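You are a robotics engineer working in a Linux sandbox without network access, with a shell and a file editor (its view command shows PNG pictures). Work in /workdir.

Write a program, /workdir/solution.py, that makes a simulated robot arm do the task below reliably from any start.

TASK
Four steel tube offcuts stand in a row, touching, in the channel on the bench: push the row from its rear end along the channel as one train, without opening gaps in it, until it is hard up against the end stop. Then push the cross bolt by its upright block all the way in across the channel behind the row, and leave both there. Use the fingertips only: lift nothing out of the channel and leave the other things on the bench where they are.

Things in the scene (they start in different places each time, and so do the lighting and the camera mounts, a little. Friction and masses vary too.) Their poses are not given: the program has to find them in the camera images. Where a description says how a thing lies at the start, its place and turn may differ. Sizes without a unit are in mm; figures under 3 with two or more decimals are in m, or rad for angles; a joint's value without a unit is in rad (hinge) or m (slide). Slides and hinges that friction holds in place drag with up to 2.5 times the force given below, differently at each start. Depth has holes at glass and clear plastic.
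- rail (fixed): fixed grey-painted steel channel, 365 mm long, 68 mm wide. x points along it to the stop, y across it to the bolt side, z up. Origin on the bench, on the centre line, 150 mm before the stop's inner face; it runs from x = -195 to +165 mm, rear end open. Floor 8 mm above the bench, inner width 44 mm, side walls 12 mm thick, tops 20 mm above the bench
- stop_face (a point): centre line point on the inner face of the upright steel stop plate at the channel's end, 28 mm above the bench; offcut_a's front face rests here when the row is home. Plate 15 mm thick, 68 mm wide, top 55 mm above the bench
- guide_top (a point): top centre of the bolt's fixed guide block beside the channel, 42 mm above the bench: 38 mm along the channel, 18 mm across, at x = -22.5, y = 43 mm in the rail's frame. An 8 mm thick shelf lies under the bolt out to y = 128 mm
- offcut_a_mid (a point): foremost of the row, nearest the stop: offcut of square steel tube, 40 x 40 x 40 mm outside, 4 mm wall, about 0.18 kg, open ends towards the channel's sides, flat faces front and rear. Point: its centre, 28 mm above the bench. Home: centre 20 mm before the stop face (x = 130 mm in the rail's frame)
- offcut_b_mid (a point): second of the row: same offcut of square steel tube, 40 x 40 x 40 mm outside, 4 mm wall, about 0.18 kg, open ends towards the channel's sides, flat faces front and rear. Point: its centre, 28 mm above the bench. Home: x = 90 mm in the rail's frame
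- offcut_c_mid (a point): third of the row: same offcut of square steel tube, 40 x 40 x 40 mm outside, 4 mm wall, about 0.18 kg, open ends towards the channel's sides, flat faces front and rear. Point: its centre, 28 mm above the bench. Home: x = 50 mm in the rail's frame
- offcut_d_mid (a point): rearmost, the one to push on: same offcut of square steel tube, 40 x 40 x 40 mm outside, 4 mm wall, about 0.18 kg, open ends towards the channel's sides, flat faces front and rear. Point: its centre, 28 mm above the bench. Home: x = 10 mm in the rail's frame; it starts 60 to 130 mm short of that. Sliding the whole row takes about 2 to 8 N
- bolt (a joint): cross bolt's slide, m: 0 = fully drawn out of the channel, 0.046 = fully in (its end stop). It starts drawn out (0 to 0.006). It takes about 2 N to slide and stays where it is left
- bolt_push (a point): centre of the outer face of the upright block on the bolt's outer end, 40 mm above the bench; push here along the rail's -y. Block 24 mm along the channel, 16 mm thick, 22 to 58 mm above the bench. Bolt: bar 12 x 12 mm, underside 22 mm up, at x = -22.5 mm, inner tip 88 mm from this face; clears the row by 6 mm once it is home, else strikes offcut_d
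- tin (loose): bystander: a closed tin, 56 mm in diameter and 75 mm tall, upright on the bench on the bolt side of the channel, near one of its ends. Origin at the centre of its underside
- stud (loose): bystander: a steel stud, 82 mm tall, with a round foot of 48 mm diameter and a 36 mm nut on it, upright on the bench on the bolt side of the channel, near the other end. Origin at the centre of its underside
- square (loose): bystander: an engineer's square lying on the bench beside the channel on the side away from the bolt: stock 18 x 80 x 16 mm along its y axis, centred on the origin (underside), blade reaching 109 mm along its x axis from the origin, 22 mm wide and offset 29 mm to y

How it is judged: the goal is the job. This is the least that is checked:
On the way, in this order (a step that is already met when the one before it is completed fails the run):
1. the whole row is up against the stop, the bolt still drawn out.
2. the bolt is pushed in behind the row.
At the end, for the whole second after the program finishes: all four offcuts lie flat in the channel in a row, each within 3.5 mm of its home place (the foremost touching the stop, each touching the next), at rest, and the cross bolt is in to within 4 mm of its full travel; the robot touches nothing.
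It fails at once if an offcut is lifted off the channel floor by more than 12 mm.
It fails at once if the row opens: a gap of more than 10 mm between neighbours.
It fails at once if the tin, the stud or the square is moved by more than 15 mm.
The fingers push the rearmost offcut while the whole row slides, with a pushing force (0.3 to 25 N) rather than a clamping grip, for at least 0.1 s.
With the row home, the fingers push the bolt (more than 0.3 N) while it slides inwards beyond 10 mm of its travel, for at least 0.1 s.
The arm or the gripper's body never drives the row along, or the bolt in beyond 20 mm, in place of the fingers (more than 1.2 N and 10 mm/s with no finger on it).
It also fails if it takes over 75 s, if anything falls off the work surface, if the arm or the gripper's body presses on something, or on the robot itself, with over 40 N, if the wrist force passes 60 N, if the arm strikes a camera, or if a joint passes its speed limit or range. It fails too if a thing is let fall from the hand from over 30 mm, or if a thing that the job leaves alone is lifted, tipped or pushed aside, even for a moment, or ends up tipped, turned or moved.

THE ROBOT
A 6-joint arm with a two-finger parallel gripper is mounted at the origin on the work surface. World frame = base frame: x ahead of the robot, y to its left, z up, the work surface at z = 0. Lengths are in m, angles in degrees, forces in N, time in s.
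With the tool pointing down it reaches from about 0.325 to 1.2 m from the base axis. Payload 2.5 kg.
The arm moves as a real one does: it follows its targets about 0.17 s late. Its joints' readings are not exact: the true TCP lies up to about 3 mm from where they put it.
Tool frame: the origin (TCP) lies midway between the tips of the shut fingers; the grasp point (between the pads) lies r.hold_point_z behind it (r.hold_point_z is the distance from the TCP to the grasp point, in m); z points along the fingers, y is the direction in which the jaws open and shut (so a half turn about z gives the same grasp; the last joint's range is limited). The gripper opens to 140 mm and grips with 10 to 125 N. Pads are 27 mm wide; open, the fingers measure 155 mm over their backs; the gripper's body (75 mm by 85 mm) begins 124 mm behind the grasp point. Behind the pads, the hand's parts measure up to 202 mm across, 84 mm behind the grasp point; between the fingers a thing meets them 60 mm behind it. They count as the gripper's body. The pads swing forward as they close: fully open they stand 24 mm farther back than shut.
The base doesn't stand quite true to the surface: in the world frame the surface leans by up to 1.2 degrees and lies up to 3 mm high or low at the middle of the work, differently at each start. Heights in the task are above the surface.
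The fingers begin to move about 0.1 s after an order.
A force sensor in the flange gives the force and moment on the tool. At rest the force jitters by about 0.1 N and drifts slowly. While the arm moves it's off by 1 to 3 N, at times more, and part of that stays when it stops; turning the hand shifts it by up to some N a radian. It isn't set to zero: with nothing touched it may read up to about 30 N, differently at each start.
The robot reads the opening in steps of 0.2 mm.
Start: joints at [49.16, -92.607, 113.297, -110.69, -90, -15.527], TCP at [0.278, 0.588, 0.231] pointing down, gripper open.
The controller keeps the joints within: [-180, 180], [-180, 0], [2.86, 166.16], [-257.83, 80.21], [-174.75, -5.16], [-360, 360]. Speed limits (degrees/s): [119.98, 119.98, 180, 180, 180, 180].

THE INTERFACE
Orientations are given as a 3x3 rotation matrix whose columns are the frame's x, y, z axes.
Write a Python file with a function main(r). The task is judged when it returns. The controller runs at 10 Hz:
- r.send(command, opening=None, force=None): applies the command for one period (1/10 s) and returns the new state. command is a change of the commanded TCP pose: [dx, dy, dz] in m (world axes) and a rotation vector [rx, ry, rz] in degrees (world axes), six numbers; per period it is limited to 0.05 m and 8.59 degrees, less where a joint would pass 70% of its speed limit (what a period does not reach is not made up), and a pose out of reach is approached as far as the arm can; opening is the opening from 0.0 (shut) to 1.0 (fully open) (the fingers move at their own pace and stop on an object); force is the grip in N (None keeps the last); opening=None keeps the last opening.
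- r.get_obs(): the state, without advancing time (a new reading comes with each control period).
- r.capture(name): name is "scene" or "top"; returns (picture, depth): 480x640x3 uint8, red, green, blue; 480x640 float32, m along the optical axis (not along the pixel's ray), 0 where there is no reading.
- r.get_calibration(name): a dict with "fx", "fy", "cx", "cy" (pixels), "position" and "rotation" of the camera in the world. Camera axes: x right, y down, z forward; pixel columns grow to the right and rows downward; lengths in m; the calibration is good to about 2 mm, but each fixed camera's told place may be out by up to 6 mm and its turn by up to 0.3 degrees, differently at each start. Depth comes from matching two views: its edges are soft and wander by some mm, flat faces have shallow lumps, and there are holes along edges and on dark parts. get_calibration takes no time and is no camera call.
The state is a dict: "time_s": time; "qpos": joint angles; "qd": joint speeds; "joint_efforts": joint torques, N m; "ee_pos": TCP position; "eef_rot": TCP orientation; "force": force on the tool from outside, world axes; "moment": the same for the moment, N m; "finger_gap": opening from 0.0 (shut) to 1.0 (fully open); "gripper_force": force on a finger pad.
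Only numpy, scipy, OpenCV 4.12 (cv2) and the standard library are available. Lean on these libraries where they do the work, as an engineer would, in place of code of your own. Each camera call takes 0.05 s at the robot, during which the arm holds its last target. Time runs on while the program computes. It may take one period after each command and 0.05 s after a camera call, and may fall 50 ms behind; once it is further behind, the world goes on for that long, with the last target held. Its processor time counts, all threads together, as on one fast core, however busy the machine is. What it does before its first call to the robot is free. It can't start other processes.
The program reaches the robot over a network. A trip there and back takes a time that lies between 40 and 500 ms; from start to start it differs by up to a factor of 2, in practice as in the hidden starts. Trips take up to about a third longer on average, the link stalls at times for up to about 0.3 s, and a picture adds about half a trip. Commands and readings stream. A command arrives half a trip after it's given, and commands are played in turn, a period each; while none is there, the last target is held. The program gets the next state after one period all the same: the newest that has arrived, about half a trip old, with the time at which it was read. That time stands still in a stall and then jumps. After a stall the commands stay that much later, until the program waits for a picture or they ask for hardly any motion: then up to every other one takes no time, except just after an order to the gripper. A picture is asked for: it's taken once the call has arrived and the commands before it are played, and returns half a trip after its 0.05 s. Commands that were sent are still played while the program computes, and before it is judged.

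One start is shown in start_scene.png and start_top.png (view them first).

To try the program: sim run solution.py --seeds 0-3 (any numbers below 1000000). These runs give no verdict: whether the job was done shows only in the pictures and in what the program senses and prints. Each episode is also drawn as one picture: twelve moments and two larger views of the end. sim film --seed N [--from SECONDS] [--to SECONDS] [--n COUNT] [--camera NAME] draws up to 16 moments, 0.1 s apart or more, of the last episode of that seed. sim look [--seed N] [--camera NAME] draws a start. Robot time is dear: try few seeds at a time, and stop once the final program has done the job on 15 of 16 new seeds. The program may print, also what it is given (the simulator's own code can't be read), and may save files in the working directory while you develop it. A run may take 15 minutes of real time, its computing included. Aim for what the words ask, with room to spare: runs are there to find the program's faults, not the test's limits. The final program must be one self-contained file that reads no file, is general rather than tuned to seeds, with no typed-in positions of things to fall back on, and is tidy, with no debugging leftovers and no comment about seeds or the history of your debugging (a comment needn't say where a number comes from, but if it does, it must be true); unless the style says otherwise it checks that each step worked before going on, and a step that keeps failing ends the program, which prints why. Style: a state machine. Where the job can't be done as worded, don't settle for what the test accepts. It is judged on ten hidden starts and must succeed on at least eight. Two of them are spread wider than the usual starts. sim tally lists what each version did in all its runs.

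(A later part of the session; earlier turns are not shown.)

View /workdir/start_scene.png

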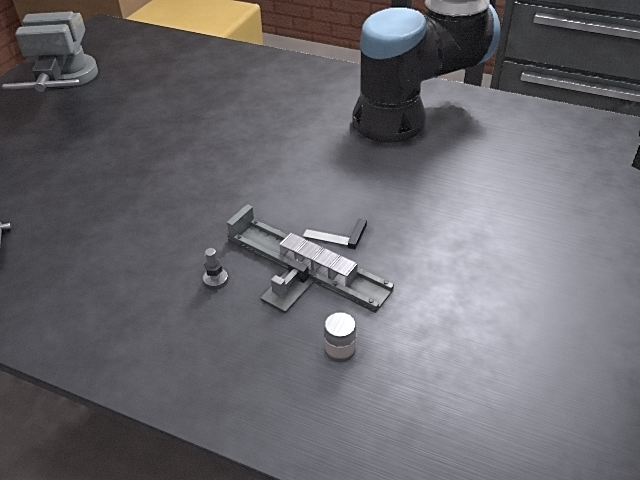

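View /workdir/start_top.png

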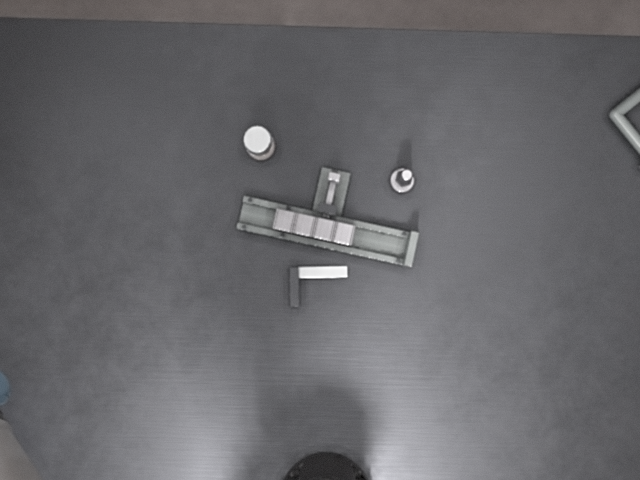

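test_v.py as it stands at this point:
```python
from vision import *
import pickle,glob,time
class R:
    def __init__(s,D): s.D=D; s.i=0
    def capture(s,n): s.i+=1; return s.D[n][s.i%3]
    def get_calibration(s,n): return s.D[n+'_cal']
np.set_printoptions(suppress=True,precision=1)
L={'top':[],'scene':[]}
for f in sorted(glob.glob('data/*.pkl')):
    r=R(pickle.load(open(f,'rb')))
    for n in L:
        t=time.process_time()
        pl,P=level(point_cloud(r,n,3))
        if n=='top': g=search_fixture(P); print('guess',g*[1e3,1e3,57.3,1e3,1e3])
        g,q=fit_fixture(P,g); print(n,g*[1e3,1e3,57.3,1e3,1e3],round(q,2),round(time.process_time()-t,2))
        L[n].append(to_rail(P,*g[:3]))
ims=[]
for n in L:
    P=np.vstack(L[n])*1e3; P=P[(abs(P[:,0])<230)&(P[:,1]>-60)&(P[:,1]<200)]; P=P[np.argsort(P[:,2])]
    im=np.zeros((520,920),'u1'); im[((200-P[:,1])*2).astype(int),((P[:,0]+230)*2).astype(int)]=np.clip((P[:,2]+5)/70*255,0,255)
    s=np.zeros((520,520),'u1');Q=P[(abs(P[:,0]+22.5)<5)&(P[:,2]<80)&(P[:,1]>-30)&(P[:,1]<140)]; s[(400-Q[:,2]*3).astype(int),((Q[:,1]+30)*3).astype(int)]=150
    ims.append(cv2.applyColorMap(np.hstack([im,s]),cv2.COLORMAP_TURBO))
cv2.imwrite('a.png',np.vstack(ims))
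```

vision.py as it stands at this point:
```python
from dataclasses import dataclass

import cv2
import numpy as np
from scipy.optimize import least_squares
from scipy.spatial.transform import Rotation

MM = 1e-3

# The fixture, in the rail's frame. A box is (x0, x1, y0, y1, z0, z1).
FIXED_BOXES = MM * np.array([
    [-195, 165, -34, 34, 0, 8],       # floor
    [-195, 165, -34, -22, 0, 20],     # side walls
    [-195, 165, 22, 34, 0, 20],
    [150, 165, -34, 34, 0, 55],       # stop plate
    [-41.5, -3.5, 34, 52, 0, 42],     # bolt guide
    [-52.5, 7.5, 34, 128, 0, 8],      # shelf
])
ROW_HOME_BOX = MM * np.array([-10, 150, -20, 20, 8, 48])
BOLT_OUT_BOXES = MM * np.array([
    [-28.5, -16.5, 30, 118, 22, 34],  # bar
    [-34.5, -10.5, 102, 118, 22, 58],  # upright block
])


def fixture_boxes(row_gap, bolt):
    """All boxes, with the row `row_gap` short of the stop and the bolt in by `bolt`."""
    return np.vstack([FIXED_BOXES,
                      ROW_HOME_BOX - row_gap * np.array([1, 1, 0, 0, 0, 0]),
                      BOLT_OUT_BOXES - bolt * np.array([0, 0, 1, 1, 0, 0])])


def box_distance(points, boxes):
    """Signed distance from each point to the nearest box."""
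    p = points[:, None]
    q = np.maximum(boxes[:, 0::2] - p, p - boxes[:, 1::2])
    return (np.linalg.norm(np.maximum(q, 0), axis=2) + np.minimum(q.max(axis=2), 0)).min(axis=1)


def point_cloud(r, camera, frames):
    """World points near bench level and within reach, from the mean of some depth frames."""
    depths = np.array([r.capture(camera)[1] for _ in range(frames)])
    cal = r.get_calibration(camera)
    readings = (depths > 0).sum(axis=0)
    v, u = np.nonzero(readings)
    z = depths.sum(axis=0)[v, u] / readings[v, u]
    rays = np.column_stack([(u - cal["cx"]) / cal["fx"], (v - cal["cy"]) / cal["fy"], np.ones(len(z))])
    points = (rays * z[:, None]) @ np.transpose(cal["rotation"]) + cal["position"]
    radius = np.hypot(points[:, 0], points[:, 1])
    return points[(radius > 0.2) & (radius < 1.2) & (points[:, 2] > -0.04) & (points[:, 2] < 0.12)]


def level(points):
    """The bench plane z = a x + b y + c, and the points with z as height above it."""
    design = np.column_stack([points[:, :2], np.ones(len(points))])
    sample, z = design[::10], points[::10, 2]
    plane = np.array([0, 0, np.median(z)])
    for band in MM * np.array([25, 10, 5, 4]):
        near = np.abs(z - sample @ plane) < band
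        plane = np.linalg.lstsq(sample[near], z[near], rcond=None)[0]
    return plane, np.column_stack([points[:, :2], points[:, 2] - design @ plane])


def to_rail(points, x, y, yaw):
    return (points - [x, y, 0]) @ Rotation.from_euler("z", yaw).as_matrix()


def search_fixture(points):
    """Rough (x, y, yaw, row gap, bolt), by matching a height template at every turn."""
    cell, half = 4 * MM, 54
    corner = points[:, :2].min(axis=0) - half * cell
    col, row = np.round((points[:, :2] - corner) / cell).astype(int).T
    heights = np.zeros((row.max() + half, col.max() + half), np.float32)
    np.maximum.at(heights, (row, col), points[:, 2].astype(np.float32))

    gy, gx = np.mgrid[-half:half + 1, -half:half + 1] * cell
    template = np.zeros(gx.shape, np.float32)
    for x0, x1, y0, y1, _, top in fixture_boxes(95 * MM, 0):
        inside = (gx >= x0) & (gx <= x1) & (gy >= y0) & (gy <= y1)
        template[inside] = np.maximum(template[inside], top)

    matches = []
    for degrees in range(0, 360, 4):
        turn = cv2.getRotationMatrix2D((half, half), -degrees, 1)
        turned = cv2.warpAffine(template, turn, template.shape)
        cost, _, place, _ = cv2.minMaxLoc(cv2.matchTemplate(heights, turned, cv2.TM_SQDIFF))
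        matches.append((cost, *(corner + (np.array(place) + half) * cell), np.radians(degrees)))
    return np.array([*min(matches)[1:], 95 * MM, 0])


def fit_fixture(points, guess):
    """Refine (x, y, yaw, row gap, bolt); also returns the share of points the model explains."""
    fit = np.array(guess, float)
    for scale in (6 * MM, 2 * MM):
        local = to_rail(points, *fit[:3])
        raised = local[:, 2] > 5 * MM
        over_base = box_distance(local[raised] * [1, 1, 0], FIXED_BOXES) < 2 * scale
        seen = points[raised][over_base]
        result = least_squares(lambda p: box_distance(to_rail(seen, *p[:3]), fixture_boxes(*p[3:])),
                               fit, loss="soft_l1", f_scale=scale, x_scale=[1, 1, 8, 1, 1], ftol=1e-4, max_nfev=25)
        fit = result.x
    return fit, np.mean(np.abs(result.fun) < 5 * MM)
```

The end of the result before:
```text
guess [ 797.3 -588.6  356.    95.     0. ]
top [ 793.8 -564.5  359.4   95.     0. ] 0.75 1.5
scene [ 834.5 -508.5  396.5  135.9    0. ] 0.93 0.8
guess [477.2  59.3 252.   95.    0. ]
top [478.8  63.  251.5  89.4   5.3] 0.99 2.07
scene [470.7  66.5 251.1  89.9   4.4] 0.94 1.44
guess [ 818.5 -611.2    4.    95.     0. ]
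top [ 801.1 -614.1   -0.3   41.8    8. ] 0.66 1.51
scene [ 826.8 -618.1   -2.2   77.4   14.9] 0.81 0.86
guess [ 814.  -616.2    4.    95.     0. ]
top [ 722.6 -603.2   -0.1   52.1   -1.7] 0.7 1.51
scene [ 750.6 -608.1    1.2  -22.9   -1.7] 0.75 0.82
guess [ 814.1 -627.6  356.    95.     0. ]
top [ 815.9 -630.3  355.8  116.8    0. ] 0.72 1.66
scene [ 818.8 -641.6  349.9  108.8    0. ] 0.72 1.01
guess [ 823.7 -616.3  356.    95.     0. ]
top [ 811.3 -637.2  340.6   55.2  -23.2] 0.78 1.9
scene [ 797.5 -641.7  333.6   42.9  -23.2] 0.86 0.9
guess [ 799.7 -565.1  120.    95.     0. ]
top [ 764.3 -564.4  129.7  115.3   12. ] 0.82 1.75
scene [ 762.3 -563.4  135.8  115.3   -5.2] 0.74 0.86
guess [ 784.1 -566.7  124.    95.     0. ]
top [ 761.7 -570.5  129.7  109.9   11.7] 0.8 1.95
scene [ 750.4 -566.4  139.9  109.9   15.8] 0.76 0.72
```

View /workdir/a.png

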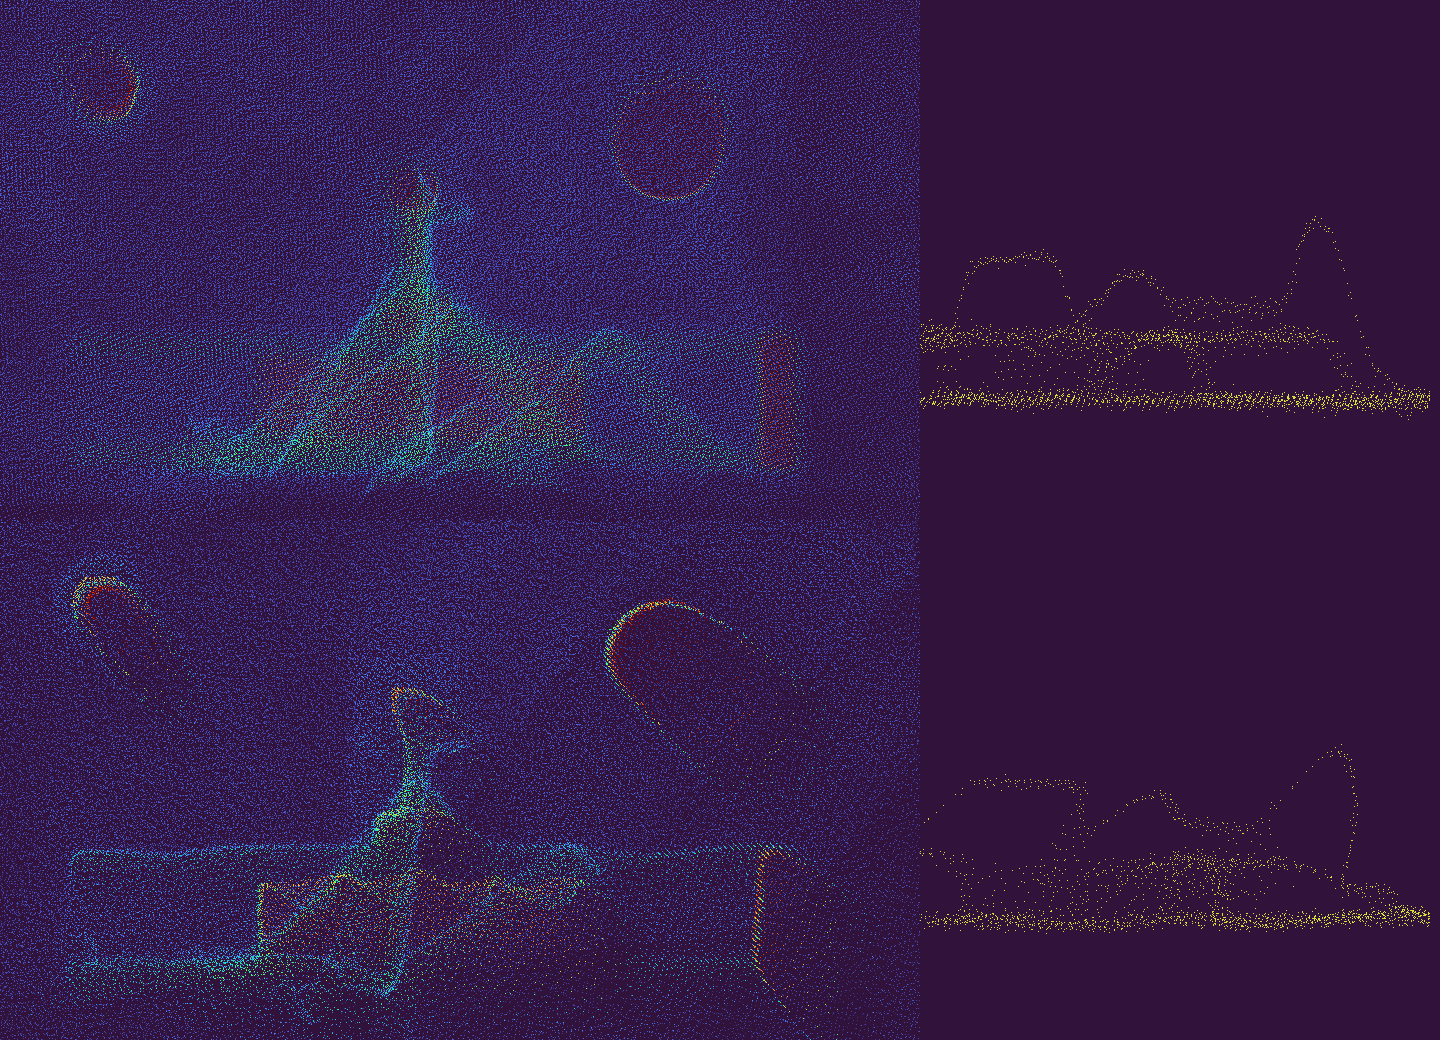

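```bash
cd /workdir; python3 - <<'E'
s=open('vision.py').read()
s=s.replace("""        cost, _, place, _ = cv2.minMaxLoc(cv2.matchTemplate(heights, turned, cv2.TM_SQDIFF))
""","""        outline = cv2.dilate((turned > 0).astype(np.uint8), np.ones((7, 7), np.uint8))
        cost, _, place, _ = cv2.minMaxLoc(cv2.matchTemplate(heights, turned, cv2.TM_SQDIFF, mask=outline))
""")
s=s.replace("""        raised = local[:, 2] > 5 * MM
""","""        raised = (local[:, 2] > 5 * MM) & (np.abs(local[:, :2]).max(axis=1) < 0.22)
""")
s=s.replace("seen = points[raised][over_base]","seen = points[raised][over_base][::2]")
open('vision.py','w').write(s)
E
python3 test_v.py
```

View /workdir/a.png

```text
guess [437.3   7.4 256.   95.    0. ]
top [436.    5.6 257.3 108.3   1.1] 0.99 2.39
scene [430.9  11.8 257.4 109.4   1.1] 0.91 1.15
guess [477.2  59.3 252.   95.    0. ]
top [478.9  63.1 251.5  89.2   5.2] 0.99 2.3
scene [470.7  66.4 251.1  90.1   4.4] 0.94 1.08
guess [486.5 -23.2 248.   95.    0. ]
top [487.7 -19.4 247.9  74.7   4.6] 0.99 2.41
scene [485.1 -18.9 247.5  77.8   3.8] 0.94 1.06
guess [518.   35.8 272.   95.    0. ]
top [520.   32.2 274.2 120.7   5.1] 0.99 2.41
scene [518.2  32.7 274.3 119.6   6. ] 0.9 1.05
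guess [582.1  36.4 260.   95.    0. ]
top [582.7  36.4 260.  122.2   2.5] 0.98 2.75
scene [581.8  32.2 260.3 123.1   2.8] 0.92 1.13
guess [479.7 -72.3 264.   95.    0. ]
top [479.7 -72.4 264.5  66.7   3.5] 0.99 2.34
scene [483.6 -71.7 264.2  65.6   5.1] 0.91 1.03
guess [531.7  22.9 292.   95.    0. ]
top [530.6  21.5 290.6 105.6   3.8] 0.99 2.65
scene [538.4  16.5 290.6 105.2   4.1] 0.9 1.22
guess [476.1  49.3 252.   95.    0. ]
top [474.8  50.8 250.4  89.8   3. ] 0.99 2.68
scene [473.8  49.2 250.6  90.9   1.5] 0.91 1.15
```

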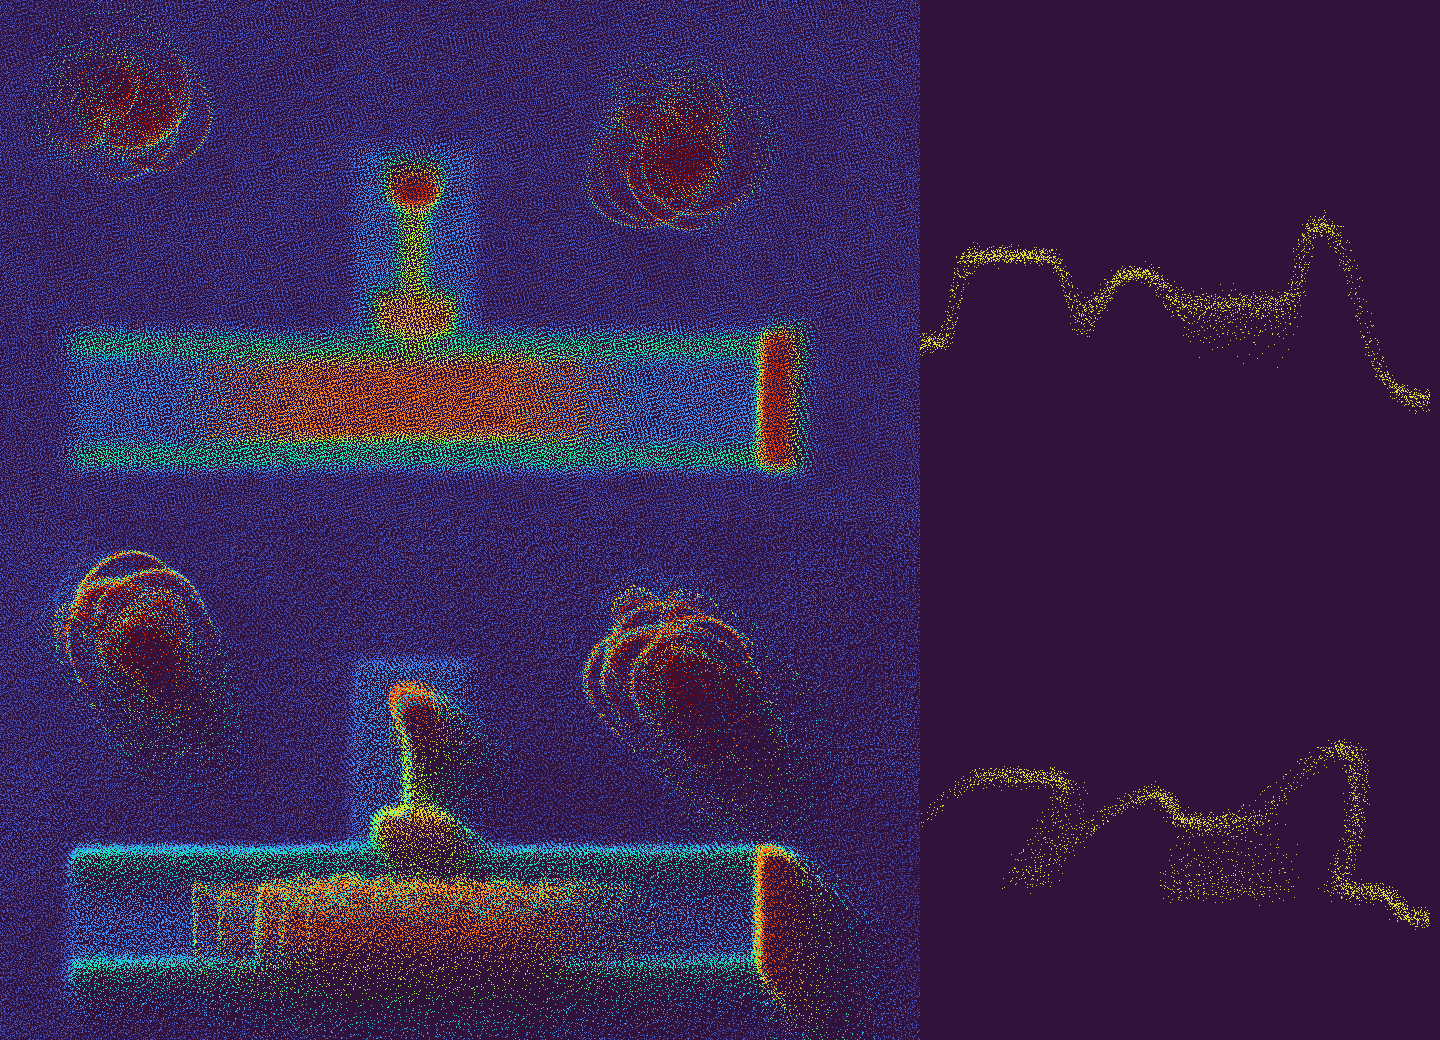

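```bash
cd /workdir; cat vision.py > exp.py; cat >> exp.py <<'E'

def main(r):
    np.set_printoptions(suppress=True,precision=1)
    s=r.send(np.zeros(6),0.0,60)
    fs=[];pls=[]
    for n in('top','scene'):
        pl,P=level(point_cloud(r,n,2))
        if n=='top': g=search_fixture(P)
        g,q=fit_fixture(P,g); fs.append(g); pls.append(pl)
    g=np.mean(fs,0);pl=np.mean(pls,0); print(g*1e3)
    z=np.array([-pl[0],-pl[1],1]);z/=np.linalg.norm(z); y=np.cross(z,[np.cos(g[2]),np.sin(g[2]),0]);y/=np.linalg.norm(y);x=np.cross(y,z)
    A=np.c_[x,y,z];o=np.array([g[0],g[1],.3*pl@[g[0],g[1],1]])
    s=r.get_obs();c=[s['ee_pos'].copy(),Rotation.from_matrix(s['eef_rot'])]
    R=Rotation.from_matrix(np.c_[-x,y,-z])
    def go(p,n):
        d=o+A@(np.array(p)*MM)-c[0];w=(R*c[1].inv()).as_rotvec(degrees=True)
        for k in np.diff(.5-.5*np.cos(np.linspace(0,np.pi,n+1))): r.send(np.r_[d,w]*k)
        c[0]=c[0]+d;c[1]=R
    def push(d,fast):
        for _ in range(10): s=r.send(np.zeros(6))
        f0=s['force'];t=0;hit=0
        while hit<10 and t<fast+40:
            st=0 if hit else 3 if t<fast else .3
            t+=st;c[0]=c[0]+d*st*MM;s=r.send(np.r_[d*st*MM,0,0,0]);f=(s['force']-f0)
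            print(s['time_s'],(c[0]-o)@A*1e3,(s['ee_pos']-o)@A*1e3,f@A,round(s['gripper_force'],1))
            if hit or -f@d>11: hit+=1
    x0=-10-g[3]*1e3-13.5-20
    go([x0,0,130],30);go([x0,0,26],15);push(x,g[3]*1e3+10);go([-35,0,26],5);go([-35,0,100],10);go([-22.5,150,100],15);go([-22.5,150,32],12);push(-y,58);go([-22.5,100,32],6);go([-22.5,100,120],10)
E
sim run exp.py --seeds 1; ls pics
```

```text
seed 1: ran (35.35 s, 1.32 s of it while the program computed)
  peaks (forces smoothed over 0.04 s; joint_speed as a share of its limit): {'wrist_N': 42.89, 'joint_speed': 0.29}
  printed:
    [ 534.5   19.1 5073.   106.     3.9]
    9.0583 [-146.5    0.    26. ] [-149.5   -0.    26. ] [-0.1  0.  -0.2] 0.0
    9.1667 [-143.5    0.    26. ] [-149.5   -0.    26. ] [ 0.  -0.  -0.2] 0.0
    9.2583 [-140.5    0.    26. ] [-149.5   -0.    26. ] [-0.1  0.2 -0. ] 0.0
    9.3167 [-137.5    0.    26. ] [-149.5   -0.    26. ] [-0.2  0.1 -0.2] 0.0
    9.4583 [-134.5    0.    26. ] [-149.1   -0.    26. ] [-0.2  0.4 -0.6] 0.0
    9.55 [-131.5    0.    26. ] [-147.5   -0.    26. ] [-0.6  0.9 -0.1] 0.0
    9.6667 [-128.5    0.    26. ] [-144.5    0.    26. ] [ 0.1  1.1 -0.3] 0.0
    9.7583 [-125.5    0.    26. ] [-141.9    0.    26. ] [-0.3  0.4 -0. ] 0.0
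    9.8583 [-122.5    0.    26. ] [-138.9    0.    26. ] [ 0.1  0.1 -1. ] 0.0
    9.9583 [-119.5    0.    26. ] [-135.9    0.    26. ] [ 0.3 -0.  -1.4] 0.0
    10.0333 [-116.5    0.    26. ] [-133.7    0.    26. ] [ 0.3  0.7 -0.8] 0.0
    10.1333 [-113.5    0.    26. ] [-130.7    0.    26. ] [ 0.4  0.9 -0.2] 0.0
    10.25 [-110.5    0.    26. ] [-127.2    0.    26. ] [-1.6  1.2 -0.9] 0.2
    10.325 [-107.5    0.    26. ] [-125.    0.   26.] [-1.4  0.6  0.8] 0.9
    10.425 [-104.5    0.    26. ] [-122.1    0.    26. ] [-1.9  0.8  0.9] 0.9
    10.5667 [-101.5    0.    26. ] [-117.8    0.    26. ] [-2.3  0.8 -0. ] 0.9
    10.6583 [-98.5   0.   26. ] [-115.1    0.1   26. ] [-1.7  0.7  0.7] 0.9
    10.75 [-95.5   0.   26. ] [-112.3    0.1   26. ] [-1.6  0.9  0.5] 0.9
    10.85 [-92.5   0.   26. ] [-109.3    0.1   26. ] [-2.6  1.1  1.2] 1.0
    10.9583 [-89.5   0.   26. ] [-106.     0.1   26. ] [-2.2  0.9  1.2] 1.0
    11.05 [-86.5   0.   26. ] [-103.3    0.1   26. ] [-2.4  1.   1.2] 1.0
    11.1667 [-83.5   0.   26. ] [-99.8   0.1  26.1] [-1.5  0.8  1.5] 1.0
    11.2417 [-80.5   0.   26. ] [-97.5   0.1  26.1] [-2.   0.2  1.1] 1.0
    11.3667 [-77.5   0.   26. ] [-93.8   0.1  26.1] [-1.9  1.4  1.9] 1.0
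    11.4417 [-74.5   0.   26. ] [-91.5   0.1  26.1] [-1.3  0.4  1.2] 1.0
    11.5667 [-71.5   0.   26. ] [-87.8   0.1  26.1] [-1.8  0.9  0.9] 1.0
    11.6583 [-68.5   0.   26. ] [-85.    0.1  26.1] [-1.5  0.3  1.5] 1.0
    11.7667 [-65.5   0.   26. ] [-81.8   0.1  26.1] [-2.3  0.9  0.8] 1.0
    11.8583 [-62.5   0.   26. ] [-79.    0.1  26.1] [-1.6  0.2  1.6] 1.0
    11.9667 [-59.5   0.   26. ] [-75.8   0.1  26.1] [-1.1  1.   1.5] 1.0
    12.0583 [-56.5   0.   26. ] [-73.    0.1  26.1] [-1.7  0.7  1.9] 1.0
    12.1417 [-53.5   0.   26. ] [-70.5   0.1  26.1] [-2.1  0.8  1.2] 1.0
    12.2 [-50.5   0.   26. ] [-68.8   0.1  26.1] [-2.4  0.8  1.4] 1.0
    12.3333 [-47.5   0.   26. ] [-64.8   0.1  26.1] [-1.3  0.7  1.8] 1.0
    12.4 [-44.5   0.   26. ] [-62.8   0.1  26.1] [-1.6  0.4  2. ] 1.0
    12.5583 [-41.5   0.   26. ] [-58.    0.1  26.1] [-2.   0.8  2.1] 1.0
    12.6583 [-38.5   0.   26. ] [-55.    0.1  26.1] [-2.9  0.2  2.5] 1.0
    12.7667 [-35.5   0.   26. ] [-51.8   0.1  26.1] [-2.4 -0.4  2.1] 1.0
    12.8583 [-32.5   0.   26. ] [-49.    0.1  26.1] [-2.4  0.7  1.3] 1.0
    12.9667 [-32.2   0.   26. ] [-45.8   0.1  26.1] [-2.2  0.9  1.7] 1.0
    13.0417 [-31.9   0.   26. ] [-43.5   0.1  26.1] [-1.9  0.5  2.1] 1.0
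    13.125 [-31.6   0.   26. ] [-41.    0.1  26.1] [-2.1  0.8  1.6] 1.0
    13.25 [-31.3   0.   26. ] [-37.3   0.1  26.1] [-2.7  1.6  2.1] 1.0
    13.325 [-31.   0.  26.] [-35.1   0.1  26.1] [-2.1  1.4  1.3] 0.9
    13.45 [-30.7   0.   26. ] [-33.    0.1  26.1] [-1.6  0.9  1.9] 1.0
    13.5583 [-30.4   0.   26. ] [-32.3   0.1  26.1] [-2.2  1.2  2.1] 1.0
    13.6417 [-30.1   0.   26. ] [-31.9   0.1  26.1] [-2.1  1.   1.6] 1.0
    13.7667 [-29.8   0.   26. ] [-31.5   0.1  26.1] [-2.3  1.3  1.4] 1.0
    13.8583 [-29.5   0.   26. ] [-31.2   0.1  26.1] [-2.7  1.3  1.1] 1.0
    13.9333 [-29.2   0.   26. ] [-31.    0.1  26.1] [-2.7  1.   1.2] 1.0
    14.0333 [-28.9   0.   26. ] [-30.7   0.1  26.1] [-2.6  1.1  1.2] 1.0
    14.1583 [-28.6   0.   26. ] [-30.3   0.1  26.1] [-2.7  1.1  1.7] 1.0
    14.25 [-28.3   0.   26. ] [-30.    0.1  26.1] [-2.5  1.1  1.8] 1.0
    14.35 [-28.   0.  26.] [-29.7   0.1  26.1] [-2.4  0.8  1.6] 1.0
    14.4667 [-27.7   0.   26. ] [-29.4   0.1  26.1] [-2.8  0.6  1. ] 1.0
    14.5667 [-27.4   0.   26. ] [-29.1   0.1  26.1] [-2.7  0.4  1.2] 1.0
    14.6 [-27.1   0.   26. ] [-29.    0.1  26.1] [-2.7  0.9  1.1] 1.0
    14.75 [-26.8   0.   26. ] [-28.5   0.1  26.1] [-2.3  0.9  1.3] 1.0
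    14.8667 [-26.5   0.   26. ] [-28.2   0.1  26.1] [-2.8  0.7  1.2] 1.0
    14.9333 [-26.2   0.   26. ] [-28.    0.1  26.1] [-3.1  0.5  1.5] 1.0
    15.0583 [-25.9   0.   26. ] [-27.6   0.1  26.1] [-2.5  0.8  1. ] 1.0
    15.1333 [-25.6   0.   26. ] [-27.4   0.1  26.1] [-2.1  0.4  1.8] 1.0
    15.2583 [-25.3   0.   26. ] [-27.    0.1  26.1] [-2.2  0.7  1. ] 1.0
    15.3667 [-25.   0.  26.] [-26.7   0.1  26.1] [-1.9  0.5  1.6] 1.0
    15.425 [-24.7   0.   26. ] [-26.5   0.1  26.1] [-1.9  0.7  1.5] 1.0
    15.5333 [-24.4  -0.   26. ] [-26.2   0.1  26.1] [-2.1  0.6  1.2] 1.0
    15.6667 [-24.1  -0.   26. ] [-25.8   0.1  26.1] [-2.   0.2  1. ] 1.0
    15.7667 [-23.8  -0.   26. ] [-25.5   0.1  26.1] [-2.4  0.4  1. ] 1.0
    15.85 [-23.5  -0.   26. ] [-25.2   0.1  26.1] [-2.4  0.2  1.2] 1.0
    15.9 [-23.2  -0.   26. ] [-25.1   0.1  26.1] [-2.4  0.   0.9] 1.0
    16.0583 [-22.9  -0.   26. ] [-24.6   0.1  26.1] [-2.  -0.4  1.1] 1.0
    16.1667 [-22.6  -0.   26. ] [-24.3   0.1  26.1] [-2.2 -0.2  1.5] 1.0
    16.2583 [-22.3  -0.   26. ] [-24.    0.1  26.1] [-2.2 -0.3  1.6] 1.0
    16.3333 [-22.  -0.  26.] [-23.8   0.1  26.1] [-2.3 -0.1  1.5] 1.0
    16.4583 [-21.7  -0.   26. ] [-23.4   0.1  26.1] [-2.  -0.3  1.4] 1.0
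    16.5667 [-21.4  -0.   26. ] [-23.1   0.1  26.1] [-2.2 -0.4  1.5] 1.0
    16.6333 [-21.1  -0.   26. ] [-22.9   0.1  26.1] [-2.4  0.   1.5] 1.0
    16.7583 [-20.8  -0.   26. ] [-22.5   0.1  26.1] [-2.2 -0.2  1.6] 1.0
    16.8583 [-20.5  -0.   26. ] [-22.2   0.1  26.1] [-2.5 -0.1  1.6] 1.0
    16.9667 [-20.2  -0.   26. ] [-21.9   0.1  26.1] [-2.1 -0.3  1.9] 1.0
    17.025 [-19.9  -0.   26. ] [-21.7   0.1  26.1] [-2.2 -0.5  1.8] 1.0
    17.1667 [-19.6  -0.   26. ] [-21.3   0.1  26.1] [-2.3 -0.2  1.8] 1.0
    17.2667 [-19.3  -0.   26. ] [-21.    0.1  26.1] [-2.4 -0.   1.8] 1.0
    17.3 [-19.  -0.  26.] [-20.9   0.1  26.1] [-2.6 -0.1  1.8] 1.0
    17.4583 [-18.7  -0.   26. ] [-20.4   0.1  26.1] [-2.3  0.4  1.9] 1.0
    17.5667 [-18.4  -0.   26. ] [-20.2   0.1  26. ] [-6.4 -0.4  5.4] 3.1
    17.65 [-18.1  -0.   26. ] [-20.2   0.1  26. ] [-9.4 -1.   7.7] 4.6
    17.7667 [-17.8  -0.   26. ] [-20.1   0.1  26. ] [-13.9  -1.8  11.5] 6.7
    17.85 [-17.8  -0.   26. ] [-20.    0.1  26. ] [-17.   -1.8  14.3] 8.2
    17.9333 [-17.8  -0.   26. ] [-19.9   0.1  26. ] [-20.4  -2.5  16.9] 9.7
    18.05 [-17.8  -0.   26. ] [-19.9   0.1  26. ] [-24.4  -3.4  20.7] 11.8
    18.1583 [-17.8  -0.   26. ] [-19.8   0.2  26. ] [-27.9  -4.2  24.1] 13.8
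    18.2583 [-17.8  -0.   26. ] [-19.7   0.2  26. ] [-30.7  -4.5  26.7] 15.2
    18.3667 [-17.8  -0.   26. ] [-19.7   0.2  26. ] [-31.7  -4.8  27.9] 15.7
    18.4667 [-17.8  -0.   26. ] [-19.7   0.2  26. ] [-31.9  -5.1  28.1] 15.8
    18.5333 [-17.8  -0.   26. ] [-19.7   0.2  26. ] [-32.1  -4.9  28. ] 15.8
    18.6667 [-17.8  -0.   26. ] [-19.7   0.2  26. ] [-32.   -5.1  27.7] 15.9
    23.9667 [-22.5 147.   32. ] [-22.5 150.   32. ] [-0.   0.3  0. ] 0.0
    24.0583 [-22.5 144.   32. ] [-22.5 150.   32. ] [ 0.1  0.1 -0.2] 0.0
    24.1583 [-22.5 141.   32. ] [-22.5 150.   32. ] [ 0.2  0.  -0.1] 0.0
    24.2667 [-22.5 138.   32. ] [-22.5 150.   32. ] [ 0.1 -0.1 -0.2] 0.0
    24.3333 [-22.5 135.   32. ] [-22.4 149.8  32. ] [ 0.4  0.3 -0.1] 0.0
    24.4583 [-22.5 132.   32. ] [-22.5 147.9  32. ] [ 0.2 -0.1 -0.3] 0.0
    24.5667 [-22.5 129.   32. ] [-22.5 145.   32. ] [ 0.2  0.1 -0.5] 0.0
    24.6583 [-22.5 126.   32. ] [-22.5 142.4  32. ] [-0.   0.4 -0.9] 0.0
    24.7333 [-22.5 123.   32. ] [-22.5 140.2  32. ] [ 0.   0.3 -0.4] 0.0
    24.8083 [-22.5 120.   32. ] [-22.5 138.   32. ] [ 0.3  0.4 -0.3] 0.0
    24.9083 [-22.5 117.   32. ] [-22.5 135.   32. ] [ 0.6  0.4 -0.6] 0.0
    25.0583 [-22.5 114.   32. ] [-22.5 130.5  32. ] [ 0.2  0.1 -0.9] 0.0
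    25.15 [-22.5 111.   32. ] [-22.5 127.7  32. ] [ 0.2  0.6 -0.1] 0.0
    25.25 [-22.5 108.   32. ] [-22.5 124.7  32. ] [-0.4  0.3  0. ] 0.0
    25.3583 [-22.5 105.   32. ] [-22.5 121.5  32. ] [-0.2  0.5 -1.1] 0.0
    25.45 [-22.5 102.   32. ] [-22.5 118.7  32. ] [ 0.5  0.1 -0.5] 0.0
    25.5583 [-22.5  99.   32. ] [-22.5 115.6  32. ] [ 0.6  2.4 -3.3] 1.1
    25.6333 [-22.5  96.   32. ] [-22.5 113.3  32. ] [ 1.   2.1 -2.7] 1.1
    25.7333 [-22.5  93.   32. ] [-22.5 110.3  32. ] [ 1.1  2.9 -2.6] 1.1
    25.8667 [-22.5  90.   32. ] [-22.5 106.3  32. ] [-0.1  2.4 -3.2] 1.1
    25.9417 [-22.5  89.7  32. ] [-22.5 104.1  32. ] [ 0.4  2.7 -2.5] 1.1
    26.0333 [-22.5  89.4  32. ] [-22.5 101.3  32. ] [ 1.4  2.3 -2.7] 1.1
    26.1667 [-22.5  89.1  32. ] [-22.5  97.3  32. ] [-0.3  1.8 -2.9] 1.1
    26.25 [-22.5  88.8  32. ] [-22.5  94.8  32. ] [ 0.5  2.9 -3.2] 1.1
    26.35 [-22.5  88.5  32. ] [-22.5  92.1  32. ] [ 0.9  2.4 -2.9] 1.1
    26.45 [-22.5  88.2  32. ] [-22.5  90.6  32. ] [ 0.8  1.6 -3.1] 1.0
    26.5417 [-22.5  87.9  32. ] [-22.5  89.9  32. ] [ 0.9  2.  -3.5] 1.0
    26.625 [-22.5  87.6  32. ] [-22.5  89.5  32. ] [ 0.7  2.  -3.1] 1.0
    26.7583 [-22.5  87.3  32. ] [-22.5  89.   32. ] [ 0.9  2.  -2.9] 1.0
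    26.8 [-22.5  87.   32. ] [-22.5  88.9  32. ] [ 1.1  1.7 -2.6] 1.0
    26.9667 [-22.5  86.7  32. ] [-22.5  88.4  32. ] [ 0.8  1.8 -3.2] 1.0
    27.0333 [-22.5  86.4  32. ] [-22.5  88.2  32. ] [ 0.5  2.1 -3. ] 1.0
    27.15 [-22.5  86.1  32. ] [-22.5  87.9  32. ] [ 1.2  1.9 -3.2] 1.0
    27.25 [-22.5  85.8  32. ] [-22.5  87.7  32. ] [ 0.9  2.  -2.9] 1.0
    27.3583 [-22.5  85.5  32. ] [-22.5  87.4  32. ] [ 0.8  2.1 -3.1] 1.0
    27.4667 [-22.5  85.2  32. ] [-22.5  86.9  32. ] [ 0.8  1.8 -3.3] 1.0
    27.5333 [-22.5  84.9  32. ] [-22.5  86.6  32. ] [ 0.5  1.8 -3.2] 1.0
    27.6583 [-22.5  84.6  32. ] [-22.5  86.2  32. ] [ 0.7  1.6 -3.2] 1.0
    27.7583 [-22.5  84.3  32. ] [-22.5  85.9  32. ] [ 0.6  1.8 -2.7] 1.0
    27.8583 [-22.5  84.   32. ] [-22.5  85.6  32. ] [ 0.4  2.2 -2.7] 1.0
    27.95 [-22.5  83.7  32. ] [-22.5  85.4  32. ] [ 0.2  2.1 -3.2] 1.0
    28.0583 [-22.5  83.4  32. ] [-22.5  85.   32. ] [ 0.3  2.5 -2.8] 1.0
    28.1583 [-22.5  83.1  32. ] [-22.5  84.7  32. ] [ 0.4  2.6 -2.9] 1.0
    28.225 [-22.5  82.8  32. ] [-22.5  84.5  32. ] [ 0.6  2.8 -3.1] 1.0
    28.35 [-22.5  82.5  32. ] [-22.5  84.2  32. ] [ 0.8  2.8 -3. ] 1.0
    28.4417 [-22.5  82.2  32. ] [-22.5  83.9  32. ] [ 1.1  2.6 -2.9] 1.0
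    28.55 [-22.5  81.9  32. ] [-22.5  83.6  32. ] [ 1.1  2.2 -3.2] 1.0
    28.6583 [-22.5  81.6  32. ] [-22.5  83.3  32. ] [ 1.   2.5 -3.4] 1.0
    28.75 [-22.5  81.3  32. ] [-22.5  83.   32. ] [ 0.9  2.5 -3.3] 1.0
    28.85 [-22.5  81.   32. ] [-22.5  82.8  32. ] [ 0.8  2.4 -3.6] 1.0
    28.9417 [-22.5  80.7  32. ] [-22.5  82.5  32. ] [ 0.6  2.7 -3.2] 1.0
    29.0583 [-22.5  80.4  32. ] [-22.5  82.1  32. ] [ 0.3  2.8 -3.4] 1.0
    29.125 [-22.5  80.1  32. ] [-22.5  81.9  32. ] [-0.   3.2 -3.4] 1.0
    29.2667 [-22.5  79.8  32. ] [-22.5  81.5  32. ] [ 0.3  2.8 -3.3] 1.0
    29.3417 [-22.5  79.5  32. ] [-22.5  81.3  32. ] [ 0.2  2.3 -3.2] 1.0
    29.45 [-22.5  79.2  32. ] [-22.5  81.   32. ] [ 0.3  2.5 -3.1] 1.0
    29.5583 [-22.5  78.9  32. ] [-22.5  80.6  32. ] [ 0.1  3.1 -2.7] 1.0
    29.6667 [-22.5  78.6  32. ] [-22.5  80.3  32. ] [ 0.3  2.9 -2.8] 1.0
    29.7583 [-22.5  78.3  32. ] [-22.5  80.   32. ] [ 0.5  2.3 -3.1] 1.0
    29.85 [-22.5  78.   32. ] [-22.5  79.8  32. ] [ 0.5  2.5 -3. ] 1.0
    29.9583 [-22.5  77.7  32. ] [-22.5  79.4  32. ] [ 0.4  2.5 -3.1] 1.0
    30.0417 [-22.5  77.4  32. ] [-22.5  79.2  32. ] [ 0.5  2.2 -2.8] 1.0
    30.1583 [-22.5  77.1  32. ] [-22.5  78.8  32. ] [ 0.2  1.8 -2.9] 1.0
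    30.2667 [-22.5  76.8  32. ] [-22.5  78.5  32. ] [ 0.   2.4 -3. ] 1.0
    30.3417 [-22.5  76.5  32. ] [-22.5  78.3  32. ] [-0.2  2.1 -3.1] 1.0
    30.45 [-22.5  76.2  32. ] [-22.5  78.   32. ] [-0.3  2.8 -3.2] 1.0
    30.5667 [-22.5  75.9  32. ] [-22.5  77.6  32. ] [-0.1  2.7 -3.1] 1.0
    30.6583 [-22.5  75.6  32. ] [-22.5  77.3  32. ] [-0.3  2.6 -2.9] 1.0
    30.7583 [-22.5  75.3  32. ] [-22.5  77.   32. ] [-0.5  2.8 -3.1] 1.0
    30.8417 [-22.5  75.   32. ] [-22.5  76.8  32. ] [-0.3  3.  -2.8] 1.0
    30.9583 [-22.5  74.7  32. ] [-22.5  76.6  32. ] [ 0.2  6.7 -6.2] 3.0
    31.0583 [-22.5  74.4  32. ] [-22.5  76.5  32.1] [ 0.4  9.7 -9.1] 4.6
    31.1333 [-22.5  74.1  32. ] [-22.5  76.4  32.1] [  0.4  12.3 -11.2] 5.9
    31.2333 [-22.5  74.1  32. ] [-22.5  76.3  32.1] [  0.6  15.3 -14. ] 7.5
    31.3667 [-22.5  74.1  32. ] [-22.5  76.1  32.2] [  0.9  19.9 -17.8] 9.7
    31.4583 [-22.5  74.1  32. ] [-22.5  76.   32.2] [  1.2  23.  -20.2] 11.3
    31.55 [-22.5  74.1  32. ] [-22.5  75.9  32.2] [  1.7  25.8 -23.1] 12.8
    31.6667 [-22.5  74.1  32. ] [-22.5  75.8  32.3] [  1.6  28.9 -26.2] 14.4
    31.7083 [-22.5  74.1  32. ] [-22.5  75.8  32.3] [  1.6  29.6 -26.8] 14.7
    31.85 [-22.5  74.1  32. ] [-22.5  75.8  32.3] [  1.4  30.1 -27.2] 15.0
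    31.95 [-22.5  74.1  32. ] [-22.5  75.8  32.3] [  1.6  30.1 -27.2] 15.1
    32.025 [-22.5  74.1  32. ] [-22.5  75.8  32.3] [  1.5  30.3 -27.4] 15.1
seed 1 drawn, picture: /workdir/pics/film_9_1.png
1 run
film_9_1.png
```

View /workdir/pics/film_9_1.png

```bash
cd /workdir; sim film --seed 1 --from 12 --to 31.5 --n 4 --camera scene; cp "$(ls -t pics/* | head -1)" b.png
```

View /workdir/b.png

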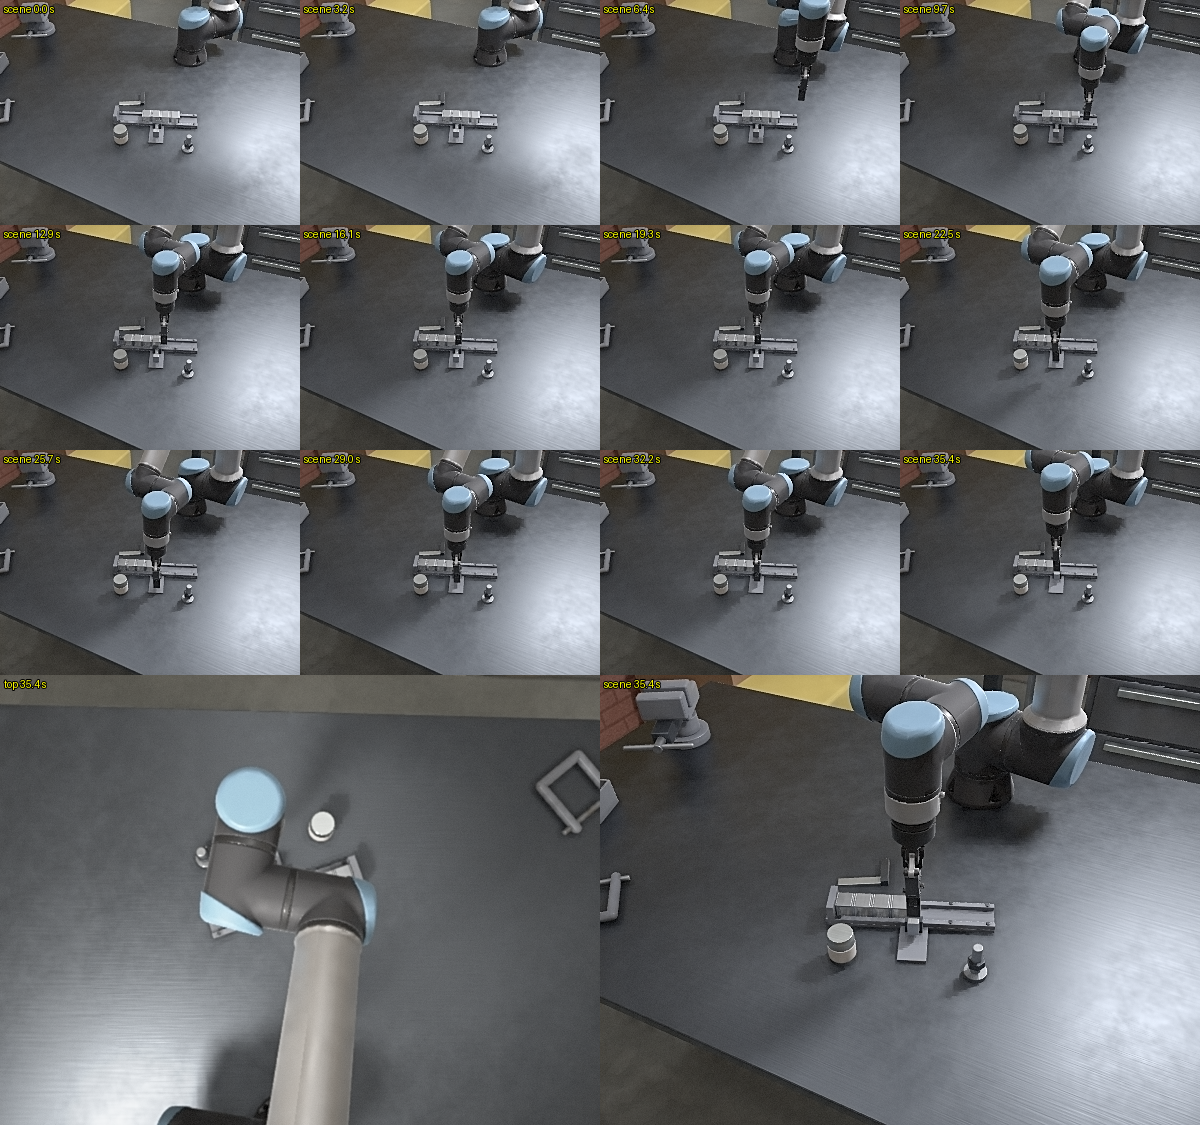

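```text
picture: /workdir/pics/part_0_1.png
```

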